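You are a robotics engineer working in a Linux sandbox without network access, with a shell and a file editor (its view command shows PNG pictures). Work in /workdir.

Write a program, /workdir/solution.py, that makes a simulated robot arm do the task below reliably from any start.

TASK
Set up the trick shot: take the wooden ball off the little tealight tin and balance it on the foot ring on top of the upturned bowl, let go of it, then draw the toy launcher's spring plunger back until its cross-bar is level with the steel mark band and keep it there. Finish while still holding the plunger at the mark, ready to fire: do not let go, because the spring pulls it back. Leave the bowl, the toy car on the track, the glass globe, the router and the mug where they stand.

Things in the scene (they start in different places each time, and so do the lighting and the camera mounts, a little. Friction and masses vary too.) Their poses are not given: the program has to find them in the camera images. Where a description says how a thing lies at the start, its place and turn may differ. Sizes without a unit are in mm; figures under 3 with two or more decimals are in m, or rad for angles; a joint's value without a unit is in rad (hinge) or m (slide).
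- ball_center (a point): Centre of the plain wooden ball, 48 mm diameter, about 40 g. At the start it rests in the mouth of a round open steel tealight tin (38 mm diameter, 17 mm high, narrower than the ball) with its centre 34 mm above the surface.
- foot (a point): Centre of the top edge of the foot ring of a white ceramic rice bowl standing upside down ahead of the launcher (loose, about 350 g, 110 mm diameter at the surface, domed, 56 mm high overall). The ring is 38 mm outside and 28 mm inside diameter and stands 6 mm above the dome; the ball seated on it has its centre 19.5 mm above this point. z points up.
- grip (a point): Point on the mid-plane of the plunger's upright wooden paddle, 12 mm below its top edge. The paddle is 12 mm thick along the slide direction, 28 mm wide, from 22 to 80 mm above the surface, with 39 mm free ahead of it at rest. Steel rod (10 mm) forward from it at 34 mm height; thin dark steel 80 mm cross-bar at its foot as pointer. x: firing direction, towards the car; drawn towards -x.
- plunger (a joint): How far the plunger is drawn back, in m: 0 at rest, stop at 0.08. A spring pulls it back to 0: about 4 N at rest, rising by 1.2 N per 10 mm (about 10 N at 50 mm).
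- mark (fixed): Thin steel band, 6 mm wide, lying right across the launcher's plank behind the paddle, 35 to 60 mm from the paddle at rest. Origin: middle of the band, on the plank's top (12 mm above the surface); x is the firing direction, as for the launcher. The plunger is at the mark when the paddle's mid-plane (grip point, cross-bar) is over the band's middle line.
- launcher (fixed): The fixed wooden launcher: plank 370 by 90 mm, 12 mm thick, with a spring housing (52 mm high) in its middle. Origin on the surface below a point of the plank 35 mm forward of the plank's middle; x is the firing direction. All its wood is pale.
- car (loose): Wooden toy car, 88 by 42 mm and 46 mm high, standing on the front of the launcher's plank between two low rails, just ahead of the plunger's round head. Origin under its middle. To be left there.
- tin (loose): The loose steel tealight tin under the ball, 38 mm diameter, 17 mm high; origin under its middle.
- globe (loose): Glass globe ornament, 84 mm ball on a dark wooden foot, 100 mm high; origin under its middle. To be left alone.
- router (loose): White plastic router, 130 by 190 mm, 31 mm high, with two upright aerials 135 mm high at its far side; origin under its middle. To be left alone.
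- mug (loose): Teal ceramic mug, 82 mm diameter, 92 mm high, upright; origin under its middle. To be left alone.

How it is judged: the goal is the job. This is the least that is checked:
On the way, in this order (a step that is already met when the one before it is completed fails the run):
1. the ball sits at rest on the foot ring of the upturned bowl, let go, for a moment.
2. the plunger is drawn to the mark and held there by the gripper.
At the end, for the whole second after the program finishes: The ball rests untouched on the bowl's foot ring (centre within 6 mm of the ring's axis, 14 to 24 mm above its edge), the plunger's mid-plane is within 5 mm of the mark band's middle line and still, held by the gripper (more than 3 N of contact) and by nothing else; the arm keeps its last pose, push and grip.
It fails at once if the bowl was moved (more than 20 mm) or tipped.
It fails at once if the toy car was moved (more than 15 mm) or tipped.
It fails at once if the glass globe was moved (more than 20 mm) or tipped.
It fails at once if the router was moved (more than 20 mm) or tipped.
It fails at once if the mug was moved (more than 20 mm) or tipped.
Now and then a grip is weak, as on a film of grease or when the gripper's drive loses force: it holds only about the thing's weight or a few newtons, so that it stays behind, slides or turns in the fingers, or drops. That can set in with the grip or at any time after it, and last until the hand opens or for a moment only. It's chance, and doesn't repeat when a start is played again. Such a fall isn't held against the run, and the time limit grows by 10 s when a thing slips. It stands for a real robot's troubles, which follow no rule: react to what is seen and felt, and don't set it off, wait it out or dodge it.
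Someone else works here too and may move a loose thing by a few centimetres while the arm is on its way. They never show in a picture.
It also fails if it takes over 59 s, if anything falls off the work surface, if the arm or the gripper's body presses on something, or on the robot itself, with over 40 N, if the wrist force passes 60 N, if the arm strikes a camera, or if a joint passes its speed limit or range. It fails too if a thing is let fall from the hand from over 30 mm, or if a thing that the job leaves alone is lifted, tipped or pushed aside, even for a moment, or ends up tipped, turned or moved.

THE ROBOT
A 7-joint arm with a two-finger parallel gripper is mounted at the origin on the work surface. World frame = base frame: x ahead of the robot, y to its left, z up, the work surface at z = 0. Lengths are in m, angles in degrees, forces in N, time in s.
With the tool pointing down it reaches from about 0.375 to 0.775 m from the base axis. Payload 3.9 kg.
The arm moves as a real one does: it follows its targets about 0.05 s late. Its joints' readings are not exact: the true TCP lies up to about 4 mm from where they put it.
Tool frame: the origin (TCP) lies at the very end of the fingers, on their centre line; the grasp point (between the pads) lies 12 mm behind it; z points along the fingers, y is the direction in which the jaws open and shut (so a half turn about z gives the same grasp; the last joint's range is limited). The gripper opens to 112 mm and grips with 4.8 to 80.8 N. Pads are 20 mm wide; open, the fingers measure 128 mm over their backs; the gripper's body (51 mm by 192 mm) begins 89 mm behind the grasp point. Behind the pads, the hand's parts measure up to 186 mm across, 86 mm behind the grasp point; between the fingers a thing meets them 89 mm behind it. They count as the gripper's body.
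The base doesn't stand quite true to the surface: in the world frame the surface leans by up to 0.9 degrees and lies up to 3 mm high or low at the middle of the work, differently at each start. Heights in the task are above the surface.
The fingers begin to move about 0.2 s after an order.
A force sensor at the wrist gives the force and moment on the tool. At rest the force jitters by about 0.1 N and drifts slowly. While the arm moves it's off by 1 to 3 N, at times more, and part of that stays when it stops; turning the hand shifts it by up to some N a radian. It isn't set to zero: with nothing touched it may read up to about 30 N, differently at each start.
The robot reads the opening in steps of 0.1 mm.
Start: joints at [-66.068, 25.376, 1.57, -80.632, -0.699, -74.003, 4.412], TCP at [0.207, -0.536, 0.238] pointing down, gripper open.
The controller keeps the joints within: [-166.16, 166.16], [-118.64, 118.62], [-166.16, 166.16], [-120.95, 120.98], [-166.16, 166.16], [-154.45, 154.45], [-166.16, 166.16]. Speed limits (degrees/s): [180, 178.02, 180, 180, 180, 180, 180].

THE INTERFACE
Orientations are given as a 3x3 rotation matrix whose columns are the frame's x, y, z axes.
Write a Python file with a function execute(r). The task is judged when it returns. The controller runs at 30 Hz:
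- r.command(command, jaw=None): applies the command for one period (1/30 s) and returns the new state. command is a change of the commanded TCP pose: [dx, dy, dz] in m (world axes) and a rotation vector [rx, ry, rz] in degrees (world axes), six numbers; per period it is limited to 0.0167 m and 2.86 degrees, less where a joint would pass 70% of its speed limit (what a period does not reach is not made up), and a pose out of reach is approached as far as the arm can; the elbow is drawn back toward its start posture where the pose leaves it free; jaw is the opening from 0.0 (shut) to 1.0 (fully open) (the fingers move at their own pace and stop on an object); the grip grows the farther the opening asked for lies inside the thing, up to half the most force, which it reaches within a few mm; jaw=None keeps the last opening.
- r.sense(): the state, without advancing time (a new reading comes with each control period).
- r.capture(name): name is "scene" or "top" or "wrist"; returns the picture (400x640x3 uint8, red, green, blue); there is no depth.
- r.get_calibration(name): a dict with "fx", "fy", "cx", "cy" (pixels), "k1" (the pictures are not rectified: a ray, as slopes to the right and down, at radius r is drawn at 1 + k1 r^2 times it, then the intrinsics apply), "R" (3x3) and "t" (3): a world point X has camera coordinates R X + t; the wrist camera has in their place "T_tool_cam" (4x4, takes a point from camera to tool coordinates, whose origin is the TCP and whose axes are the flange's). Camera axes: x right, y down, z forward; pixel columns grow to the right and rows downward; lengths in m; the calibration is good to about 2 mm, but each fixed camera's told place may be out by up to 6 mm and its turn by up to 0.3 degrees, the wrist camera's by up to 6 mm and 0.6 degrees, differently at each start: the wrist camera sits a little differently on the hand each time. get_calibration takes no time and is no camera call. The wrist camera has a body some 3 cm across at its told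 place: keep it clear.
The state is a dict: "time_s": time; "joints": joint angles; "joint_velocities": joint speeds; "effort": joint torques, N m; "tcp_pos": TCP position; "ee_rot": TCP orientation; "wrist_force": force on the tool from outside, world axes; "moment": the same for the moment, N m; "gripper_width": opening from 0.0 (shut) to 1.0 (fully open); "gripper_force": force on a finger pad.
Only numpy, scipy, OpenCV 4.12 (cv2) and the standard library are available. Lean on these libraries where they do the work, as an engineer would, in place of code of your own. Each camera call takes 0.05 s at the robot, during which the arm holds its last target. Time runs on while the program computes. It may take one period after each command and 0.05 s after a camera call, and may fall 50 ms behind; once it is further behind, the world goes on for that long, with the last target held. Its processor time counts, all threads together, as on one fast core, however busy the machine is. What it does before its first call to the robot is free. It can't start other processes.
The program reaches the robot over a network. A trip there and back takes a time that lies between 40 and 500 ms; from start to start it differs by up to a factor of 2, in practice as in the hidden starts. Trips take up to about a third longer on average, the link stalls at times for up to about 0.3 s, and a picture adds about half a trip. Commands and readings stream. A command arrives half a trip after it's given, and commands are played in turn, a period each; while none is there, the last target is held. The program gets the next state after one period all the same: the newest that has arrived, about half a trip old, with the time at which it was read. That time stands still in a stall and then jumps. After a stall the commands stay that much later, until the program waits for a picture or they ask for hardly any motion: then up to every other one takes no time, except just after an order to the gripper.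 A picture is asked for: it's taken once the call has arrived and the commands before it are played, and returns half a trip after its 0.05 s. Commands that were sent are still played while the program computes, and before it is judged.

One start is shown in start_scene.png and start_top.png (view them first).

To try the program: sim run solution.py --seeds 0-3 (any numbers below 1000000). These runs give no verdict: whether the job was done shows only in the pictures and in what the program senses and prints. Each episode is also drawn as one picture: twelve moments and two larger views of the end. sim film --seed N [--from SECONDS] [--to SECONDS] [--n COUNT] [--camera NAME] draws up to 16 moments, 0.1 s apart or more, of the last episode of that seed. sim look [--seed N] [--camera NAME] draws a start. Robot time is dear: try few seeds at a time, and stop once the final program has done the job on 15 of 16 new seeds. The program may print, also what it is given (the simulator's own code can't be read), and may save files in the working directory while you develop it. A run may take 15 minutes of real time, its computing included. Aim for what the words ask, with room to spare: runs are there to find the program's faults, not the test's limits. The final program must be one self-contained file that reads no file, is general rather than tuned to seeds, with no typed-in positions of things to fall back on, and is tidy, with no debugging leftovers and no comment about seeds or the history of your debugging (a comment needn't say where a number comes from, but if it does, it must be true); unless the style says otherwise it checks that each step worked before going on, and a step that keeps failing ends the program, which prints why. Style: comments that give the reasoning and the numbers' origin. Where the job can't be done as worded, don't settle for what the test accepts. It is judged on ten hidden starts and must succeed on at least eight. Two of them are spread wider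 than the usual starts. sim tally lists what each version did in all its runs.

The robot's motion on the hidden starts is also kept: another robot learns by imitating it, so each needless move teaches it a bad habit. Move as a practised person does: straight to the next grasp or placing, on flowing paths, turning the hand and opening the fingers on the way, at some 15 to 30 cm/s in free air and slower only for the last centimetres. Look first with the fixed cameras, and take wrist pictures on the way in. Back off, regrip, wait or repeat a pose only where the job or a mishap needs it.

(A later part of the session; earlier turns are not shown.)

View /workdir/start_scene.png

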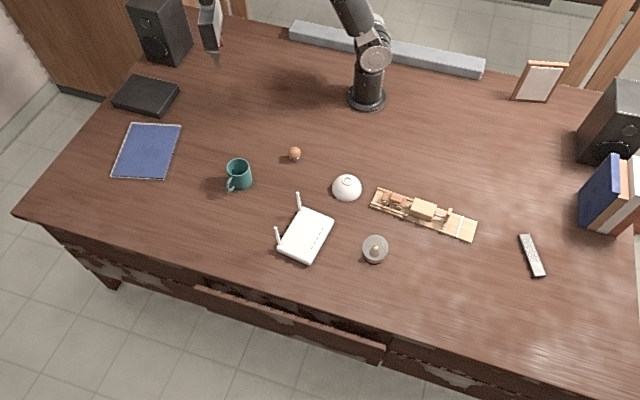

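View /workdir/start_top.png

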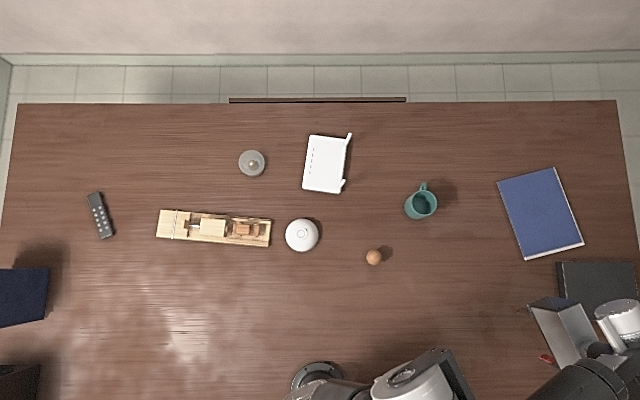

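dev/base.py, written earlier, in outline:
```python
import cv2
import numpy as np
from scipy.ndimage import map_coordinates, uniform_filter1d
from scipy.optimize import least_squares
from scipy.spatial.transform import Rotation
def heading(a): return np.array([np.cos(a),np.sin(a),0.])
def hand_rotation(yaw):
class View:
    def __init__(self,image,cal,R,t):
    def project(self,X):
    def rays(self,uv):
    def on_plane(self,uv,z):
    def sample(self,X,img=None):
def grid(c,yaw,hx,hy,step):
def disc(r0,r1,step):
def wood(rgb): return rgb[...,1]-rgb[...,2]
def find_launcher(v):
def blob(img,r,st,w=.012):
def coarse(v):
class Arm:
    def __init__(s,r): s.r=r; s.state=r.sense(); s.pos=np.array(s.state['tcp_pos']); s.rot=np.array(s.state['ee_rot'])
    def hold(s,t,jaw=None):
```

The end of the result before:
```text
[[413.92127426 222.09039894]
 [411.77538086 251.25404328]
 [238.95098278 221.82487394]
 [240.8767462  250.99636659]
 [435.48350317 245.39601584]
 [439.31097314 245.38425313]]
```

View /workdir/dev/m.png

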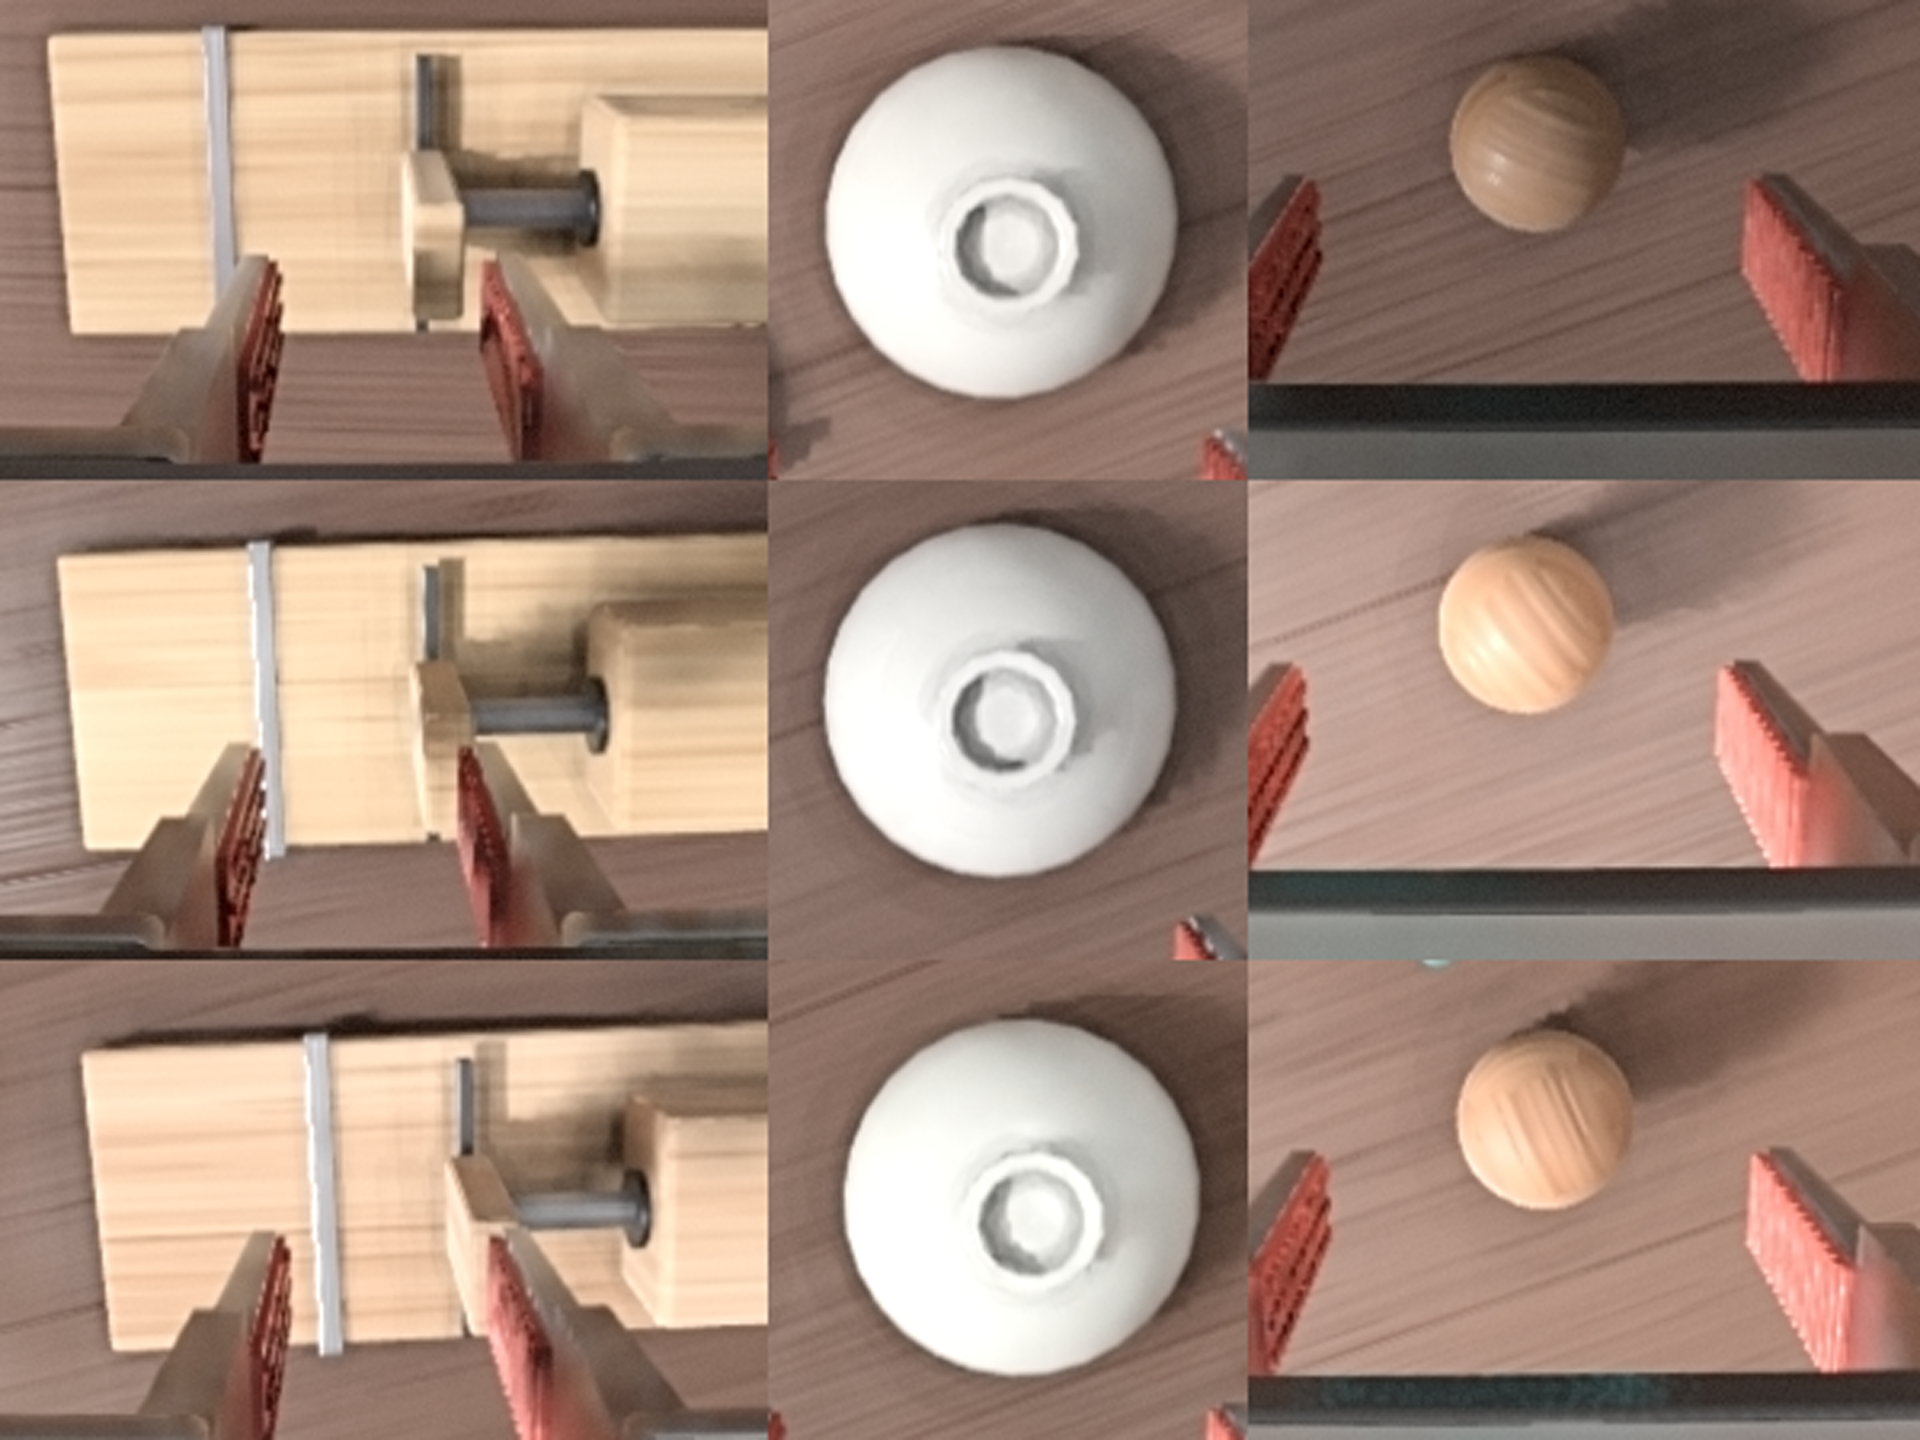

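```bash
cd /workdir; cat > dev/fit.py <<'E'
import sys,pickle,glob,time; sys.path.insert(0,'dev')
from base import *
np.set_printoptions(precision=2,suppress=True,linewidth=200)
def wv(e,Tc):
    T=np.eye(4); T[:3,:3]=e['s']['ee_rot']; T[:3,3]=e['s']['tcp_pos']; T=np.linalg.inv(T@Tc); return View(e['im'],e['cal'],T[:3,:3],T[:3,3])
def trace(rgb,uv,n,reach,tint=None):
    s=np.arange(-reach-3,reach+3.01,.25); P=(uv[:,None]+s[None,:,None]*n[:,None]).astype(np.float32)
    prof=cv2.remap(rgb,P[...,0],P[...,1],cv2.INTER_CUBIC,borderMode=cv2.BORDER_REPLICATE)
    if tint is None:
        d=prof[:,:8].mean(1)-prof[:,-8:].mean(1); d/=np.linalg.norm(d,axis=1,keepdims=True)+1e-6
        f=np.einsum('ijk,ik->ij',prof,d); h=2
    else: f=prof@np.array(tint,np.float32); h=6
    g=(np.roll(f,h,1)-np.roll(f,-h,1))[:,12:-12]
    k=g.argmax(1); peak=g.max(1)
    w=np.clip(g-.7*peak[:,None],0,None)*(np.abs(np.arange(g.shape[1])-k[:,None])<=6)
    off=(w@s[12:-12])/(w.sum(1)+1e-6)
    return uv+off[:,None]*n,peak
def fit(rgb,outline,x0,sig,stages):
    x=np.array(x0,float); sig=np.array(sig)
    for reach,tint in stages:
        uv,n=outline(x); q,peak=trace(rgb,uv,n,reach,tint); ok=peak>max(4,.25*np.median(peak))
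        res=lambda p:np.r_[((outline(p)[0]-q)*n).sum(1)[ok],(p-x0)/sig*.7]
        o=least_squares(res,x,x_scale=sig,loss='cauchy',f_scale=max(.5,reach/5),max_nfev=12); x=o.x
    r=o.fun[:-len(x)]
    return x,(np.abs(r)<1).sum()/len(uv),np.median(np.abs(r)),q
def normals(v,X,O):
    uv=v.project(X); return uv
def pad_model(w,t=.002):
    X=[];O=[];T=[]
    for s in(1,-1):
        y=s*w/2
        for x in np.linspace(-.008,.008,12): X.append([x,y,0]);T.append([1,0,0]);O.append([0,0,1])
        for z in np.linspace(-.002,-.016,10): X.append([-.01,y,z]);T.append([0,0,1]);O.append([-1,0,0])
        for z in np.linspace(-.003,-.025,14): X.append([.01,y+s*t,z]);T.append([0,0,1]);O.append([1,0,0])
    return np.array(X),np.array(T,float),np.array(O,float)
def lines(v,X,T,O):
    uv=v.project(X); t=v.project(X+1e-4*T)-uv; o=v.project(X+1e-4*O)-uv
    n=np.c_[t[:,1],-t[:,0]]; n/=np.linalg.norm(n,axis=1,keepdims=True); return uv,n*np.sign((n*o).sum(1))[:,None]
def mount(e,t=.002):
    T0=np.array(e['cal']['T_tool_cam']); M=pad_model(e['s']['gripper_width']*.112,t); v=View(e['im'],e['cal'],np.eye(3),np.zeros(3))
    def Tc(p):
        T=T0.copy(); T[:3,:3]=Rotation.from_rotvec([0,0,p[3]]).as_matrix()@T0[:3,:3]; T[:3,3]+=p[:3]; return T
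    def out(p):
        T=Tc(p); v.R=T[:3,:3].T; v.t=-v.R@T[:3,3]; return lines(v,*M)
    red=(1,-1,0)
    x,fr,md,q=fit(v.rgb,out,np.zeros(4),[.004]*3+[.005],[(12,red),(6,red),(3,red),(3,red)])
    return Tc(x),x,fr,md,q,out(x)[0]
A=np.linspace(0,2*np.pi,90,endpoint=False)
def ball_out(v):
    def out(c):
        d=c-v.eye; L=np.linalg.norm(d); d=d/L; a=np.cross(d,v.R[0]); a/=np.linalg.norm(a); b=np.cross(d,a); r=.024
        O=np.cos(A)[:,None]*a+np.sin(A)[:,None]*b
        return lines(v,c-d*r*r/L+O*r*np.sqrt(1-r*r/L/L),np.cross(d,O),O)
    return out
def bowl_out(v,A=A):
    O=np.c_[np.cos(A),np.sin(A),0*A]
    return lambda c: lines(v,c+.055*O,np.cross(UP,O),O)
if __name__=='__main__':
  ims=[]
  for f in sorted(glob.glob('data/fly_*')):
    d={e['tag']:e for e in pickle.load(open(f,'rb'))}; c=d['top']['cal']; o=coarse(View(d['top']['im'],c,c['R'],c['t']))
    print(f)
    for tag in ('ball_hi','ball_lo','bowl_a','bowl_c','start'):
        Tc,x,fr,md,q,uv=mount(d[tag]); print(' mount',tag,x*1e3,round(fr,2),round(md,2))
    im=cv2.resize(d['start']['im'][205:305,190:470,::-1],None,fx=6,fy=6,interpolation=cv2.INTER_CUBIC)
    for p in q: cv2.circle(im,tuple(((p-[190,205]+.5)*6).astype(int)),2,(0,255,0),-1)
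    for p in uv: cv2.circle(im,tuple(((p-[190,205]+.5)*6).astype(int)),2,(255,0,0),-1)
    ims.append(im)
    W=(1,1,-2)
    for tag in ('ball_hi','ball_lo','ball_lo2'):
        v=wv(d[tag],Tc)
        a=fit(v.rgb,ball_out(v),o['ball'],[.02]*3,[(12,W),(5,W),(3,W)]); b=fit(v.rgb,ball_out(v),a[0],[.02]*3,[(2,None),(1.5,None)])
        print(' ',tag,a[0]*1e3,np.array(a[1:3]),b[0]*1e3,np.array(b[1:3]))
    for tag in ('bowl_a','bowl_b','bowl_c'):
        v=wv(d[tag],Tc); S=[(14,(0,0,1)),(5,(0,0,1)),(2,None)]
        a=fit(v.rgb,bowl_out(v),o['bowl']*[1,1,0],[.02]*3,S)
        b=fit(v.rgb,bowl_out(v,np.radians(np.linspace(-100,100,80)-20)),o['bowl']*[1,1,0],[.02]*3,S)
        print(' ',tag,a[0]*1e3,np.array(a[1:3]),b[0]*1e3,np.array(b[1:3]))
  cv2.imwrite('dev/m.png',np.vstack(ims))
E
python3 dev/fit.py
```

View /workdir/dev/m.png

```text
data/fly_3732.pkl
 mount ball_hi [ 0.01 -1.13  4.62 -0.21] 1.0 0.27
 mount ball_lo [-0.04 -1.17  4.55 -0.58] 1.0 0.23
 mount bowl_a [ 0.09 -0.87  4.9   3.68] 0.99 0.34
 mount bowl_c [-0.08  0.42  5.92 16.78] 0.93 0.22
 mount start [ 0.42 -1.04  4.92 -0.22] 0.83 0.29
  ball_hi [ 483.4  -246.57   16.23] [1.   0.28] [ 485.39 -247.03   25.93] [0.92 0.16]
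  ball_lo [ 483.73 -247.06   18.93] [0.96 0.32] [ 485.66 -247.55   26.69] [0.84 0.15]
  ball_lo2 [ 483.8  -247.11   18.84] [0.94 0.3 ] [ 485.61 -247.53   26.5 ] [0.9  0.15]
  bowl_a [433.91   0.13  -2.39] [1.   0.13] [433.81   0.1   -2.08] [1.   0.09]
  bowl_b [434.88  -1.4    2.12] [0.79 0.7 ] [435.15  -1.4   -1.85] [1.   0.23]
  bowl_c [433.93   0.74   0.28] [1.  0.3] [434.13   0.58  -2.95] [1.   0.16]
data/fly_7096.pkl
 mount ball_hi [ 3.5   3.47 -0.87  8.18] 0.97 0.23
 mount ball_lo [ 3.12  3.88 -1.79 11.77] 0.93 0.43
 mount bowl_a [ 3.89  3.62 -1.22 10.99] 0.88 0.27
 mount bowl_c [ 3.34  3.1  -0.78  2.39] 0.94 0.26
 mount start [ 3.79  3.76 -0.68 11.15] 0.81 0.27
  ball_hi [ 498.24 -320.18   25.36] [1.   0.22] [ 499.91 -320.78   32.28] [0.86 0.14]
  ball_lo [ 497.66 -320.7    24.53] [0.83 0.27] [ 500.05 -321.06   32.74] [0.84 0.12]
  ball_lo2 [ 497.77 -320.81   24.7 ] [0.86 0.23] [ 500.03 -321.12   33.03] [0.8  0.11]
  bowl_a [496.94 -38.11   3.45] [1.  0.1] [496.93 -38.19   3.3 ] [1.   0.11]
  bowl_b [497.71 -39.72   8.72] [0.67 0.76] [497.99 -39.63   3.85] [1.   0.23]
  bowl_c [497.12 -36.84   6.22] [0.99 0.34] [497.17 -36.97   2.28] [1.   0.13]
data/fly_8041.pkl
 mount ball_hi [ 3.59 -2.01  3.07  7.33] 0.93 0.33
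 mount ball_lo [ 3.41 -1.48  2.12 13.12] 0.89 0.47
 mount bowl_a [ 4.14 -1.67  3.63 12.49] 0.93 0.25
 mount bowl_c [ 3.79 -1.23  4.55 14.66] 0.94 0.29
 mount start [ 3.72 -1.66  3.94 10.86] 0.99 0.26
  ball_hi [ 525.89 -342.11   19.37] [0.93 0.28] [ 529.3  -343.19   32.44] [0.79 0.12]
  ball_lo [ 525.53 -343.15   18.47] [0.9  0.38] [ 529.6  -343.68   32.22] [0.82 0.16]
  ball_lo2 [ 525.28 -343.18   18.02] [0.88 0.45] [ 529.56 -343.68   32.7 ] [0.81 0.18]
  bowl_a [ 388.42 -201.16    4.05] [1.   0.12] [ 388.44 -201.24    3.73] [1.   0.09]
  bowl_b [ 390.36 -202.2    11.01] [0.66 0.75] [ 390.2  -201.62    3.75] [1.   0.26]
  bowl_c [ 388.78 -200.92    7.21] [0.93 0.43] [ 388.78 -201.16    2.7 ] [1.   0.17]
```

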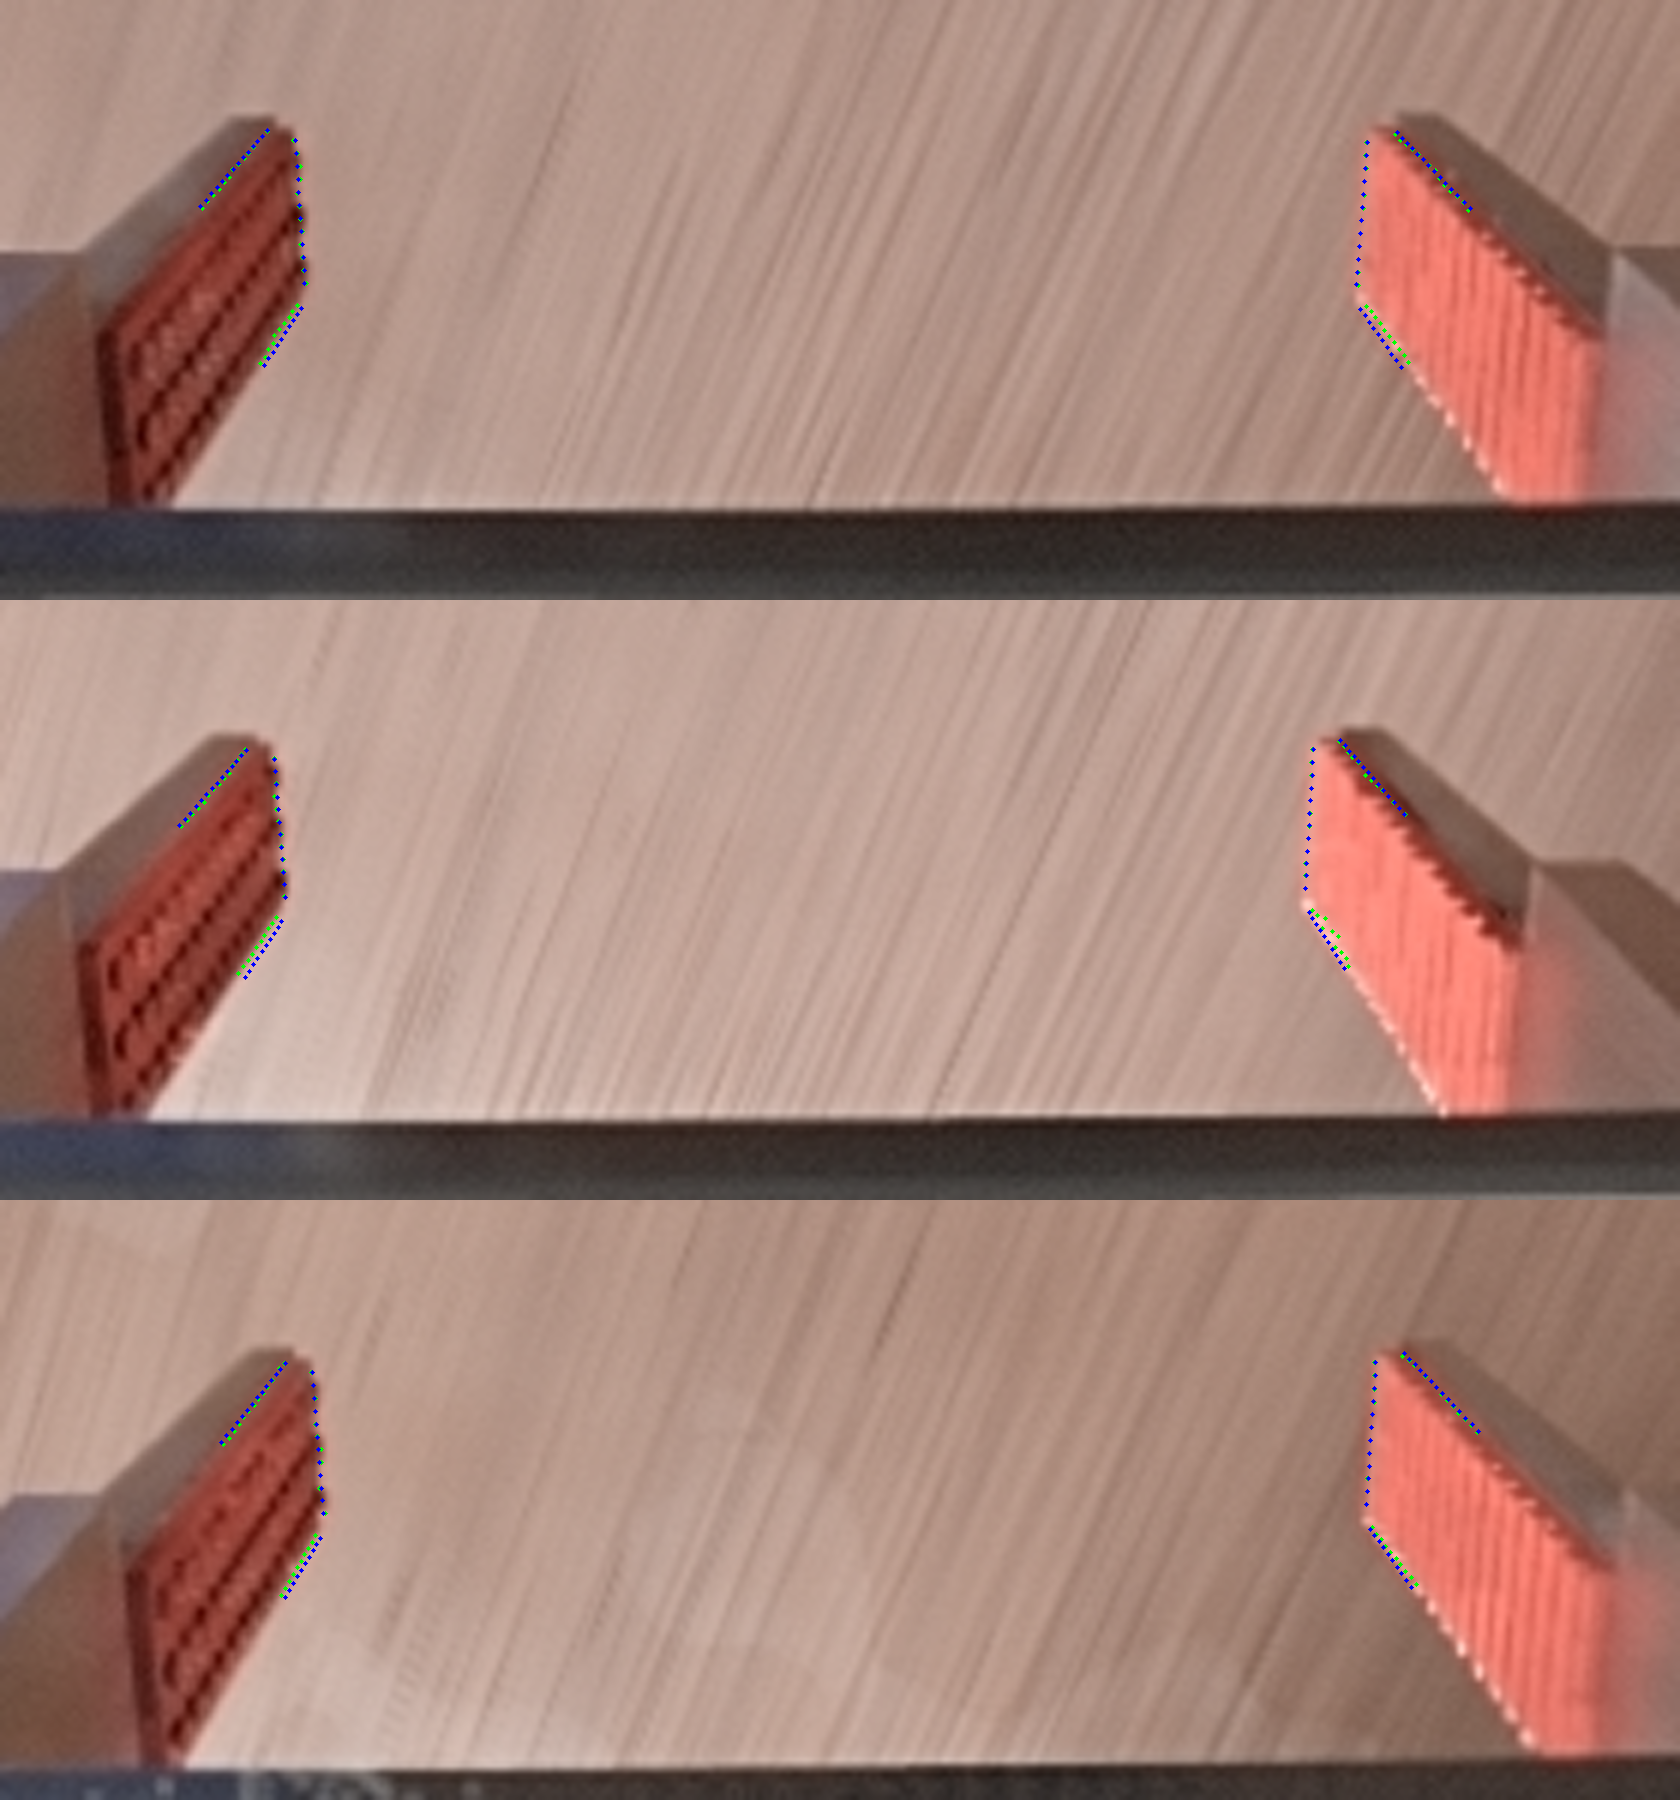

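```bash
cd /workdir; for s in $(seq 8 47); do sim look --seed $s --camera wrist; done | tail -1; cat > dev/t2.py <<'E'
import sys; sys.path.insert(0,'dev')
from fit import *
d=pickle.load(open('data/p_0_3854.pkl','rb'))
X=[]
for i in [4]+list(range(22,28))+list(range(60,100)):
    e=dict(im=cv2.imread('pics/look_%d.png'%i)[...,::-1],cal=d['cwrist'],s=d['s'])
    Tc,x,fr,md,q,uv=mount(e,.0023); X.append(np.r_[x*1e3,fr,md])
X=np.array(X); print(X.mean(0),X.std(0),X.min(0),X.max(0),sep='\n')
def dome(v,A,R=.055):
    def out(c):
        d=c-v.eye; L=np.linalg.norm(d); d=d/L; a=np.cross(d,v.R[0]); a/=np.linalg.norm(a); b=np.cross(d,a)
        O=np.cos(A)[:,None]*a+np.sin(A)[:,None]*b
        P=-d*R*R/L+O*R*np.sqrt(1-R*R/L/L); P[:,2]=np.maximum(P[:,2],0); P*=R/np.linalg.norm(P,axis=1,keepdims=True)
        return lines(v,c+P,np.cross(d,O),O)
    return out
ims=[]
for f in sorted(glob.glob('data/fly_*')):
    d={e['tag']:e for e in pickle.load(open(f,'rb'))}; c=d['top']['cal']; o=coarse(View(d['top']['im'],c,c['R'],c['t']))
    Tc=mount(d['start'],.0023)[0]; row=[]
    for tag in ('bowl_a','bowl_b','bowl_c'):
        v=wv(d[tag],Tc); S=[(14,(0,0,1)),(5,(0,0,1)),(2,None)]
        a=fit(v.rgb,dome(v,A),o['bowl']*[1,1,0],[.02]*3,S)
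        b=fit(v.rgb,dome(v,np.radians(np.linspace(80,280,80))),o['bowl']*[1,1,0],[.02]*3,S)
        print(' ',tag,a[0]*1e3,np.array(a[1:3]),b[0]*1e3,np.array(b[1:3]))
        if tag=='bowl_b':
            im=cv2.resize(v.sample(grid(b[0]+.056*UP,0,.04,.04,.0002)),None,fx=1,fy=1); im=np.clip((im-140)*2.2,0,255).astype(np.uint8).copy()
            cv2.circle(im,(200,200),70,(255,0,0)); cv2.circle(im,(200,200),95,(255,0,0)); row.append(im)
    for tag in ('pad_hi','pad_lo'):
        v=wv(d[tag],Tc)
        def out(p):
            ax,ay=heading(p[3]),heading(p[3]+np.pi/2); X=[];T=[];O=[]
            for s in np.linspace(-.18,.0,30):
                X.append(s*ax+.045*ay);T.append(ax);O.append(ay)
            for s in np.linspace(-.18,-.15,10):
                X.append(s*ax-.045*ay);T.append(ax);O.append(-ay)
            for s in np.linspace(.03,.15,20):
                X.append(s*ax+.045*ay);T.append(ax);O.append(ay)
            for s in np.linspace(-.04,.04,20):
                X.append(-.185*ax+s*ay);T.append(ay);O.append(-ax)
            return lines(v,p[:3]+np.array(X),np.array(T),np.array(O))
        W=(0,1,-1)
        a=fit(v.rgb,out,np.r_[o['plank'],o['yaw']],[.02,.02,.01,.05],[(18,W),(6,W),(3,None),(2,None)]); print(' ',tag,a[0]*1e3,np.array(a[1:3]))
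        p=a[0]
        if tag=='pad_lo':
            g=grid(p[:3]-.1*heading(p[3]),p[3]+np.pi/2,.05,.1,.00025); im=v.sample(g)[::-1,::-1].clip(0,255).astype(np.uint8).copy()
            for k in range(0,800,40): cv2.line(im,(k,0),(k,12),(0,0,255))
            row.append(im)
        for z in (0,.008,.012):
            g=grid(p[:3]-.1*heading(p[3])+.028*heading(p[3]+np.pi/2)+z*UP,p[3],.06,.006,.00025); pr=v.sample(g).mean(1); s=-100+np.arange(-240,241)*.25
            R=uniform_filter1d(pr[:,0],14); c=uniform_filter1d(pr[:,0]-pr[:,2],20)
            print('    z',z,'bar',s[200:][R[200:].argmin()],'band',s[:200][c[:200].argmin()],end='')
        print()
    ims.append(np.hstack(row))
cv2.imwrite('dev/m.png',np.vstack(ims)[...,::-1])
E
python3 dev/t2.py
```

View /workdir/dev/m.png

```text
picture: /workdir/pics/look_99.png
[ 1.15 -0.73  2.74  1.54  0.81  0.24]
[2.72 2.41 2.69 5.64 0.07 0.04]
[-4.46 -6.49 -2.23 -8.97  0.72  0.17]
[ 5.62  4.99  7.33 13.66  1.    0.33]
  bowl_a [434.64  -0.03  -8.08] [1.   0.17] [434.41  -0.02  -6.68] [1.   0.12]
  bowl_b [435.47  -1.46  -7.36] [0.98 0.13] [435.45  -1.47  -7.  ] [0.97 0.16]
  bowl_c [434.5    0.53  -7.93] [1.   0.15] [434.43   0.5   -7.11] [1.   0.13]
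  pad_hi [  424.98   285.26     3.84 -1529.06] [0.94 0.07]
    z 0 bar -78.0 band -137.5    z 0.008 bar -78.5 band -136.5    z 0.012 bar -78.75 band -136.0
  pad_lo [  425.15   285.28     3.83 -1527.94] [0.97 0.09]
    z 0 bar -78.0 band -137.5    z 0.008 bar -78.25 band -136.5    z 0.012 bar -78.5 band -135.75
  bowl_a [497.79 -38.26  -2.22] [1.   0.13] [497.62 -38.29  -1.49] [1.   0.11]
  bowl_b [498.3  -39.64  -1.61] [0.93 0.13] [498.28 -39.66  -1.17] [1.   0.12]
  bowl_c [497.51 -37.01  -2.41] [1.   0.13] [497.47 -37.08  -1.74] [1.   0.09]
  pad_hi [  541.25   249.48    10.72 -1726.08] [0.9  0.15]
    z 0 bar -77.75 band -127.5    z 0.008 bar -78.25 band -126.75    z 0.012 bar -78.5 band -126.5
  pad_lo [  540.65   249.73    11.97 -1724.78] [0.9  0.19]
    z 0 bar -78.75 band -127.75    z 0.008 bar -79.25 band -126.75    z 0.012 bar -79.5 band -126.25
  bowl_a [ 389.16 -201.27   -2.05] [1.   0.19] [ 389.02 -201.33   -1.14] [1.  0.1]
  bowl_b [ 390.34 -201.55   -1.4 ] [0.96 0.14] [ 390.34 -201.59   -1.45] [1.   0.14]
  bowl_c [ 389.01 -201.09   -1.82] [1.   0.12] [ 388.95 -201.16   -1.61] [1.   0.12]
  pad_hi [  461.16    93.92     6.34 -1786.55] [0.93 0.17]
    z 0 bar -75.25 band -118.5    z 0.008 bar -76.0 band -118.0    z 0.012 bar -76.5 band -118.0
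  pad_lo [  461.69    91.75    13.33 -1785.32] [0.93 0.2 ]
    z 0 bar -78.25 band -120.25    z 0.008 bar -79.0 band -119.75    z 0.012 bar -79.25 band -119.5
```

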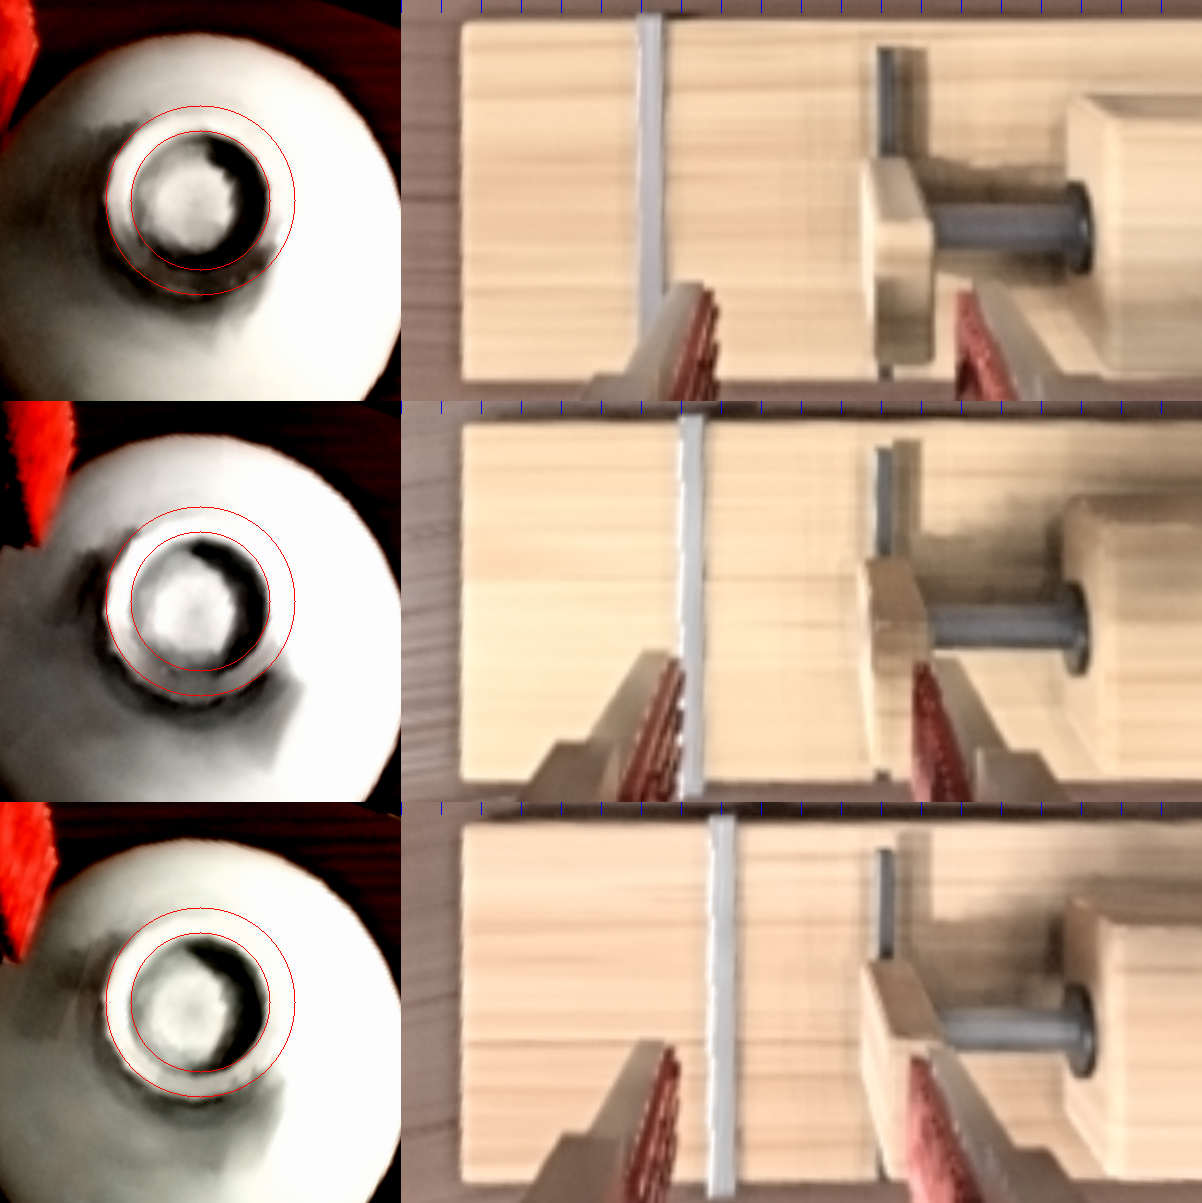

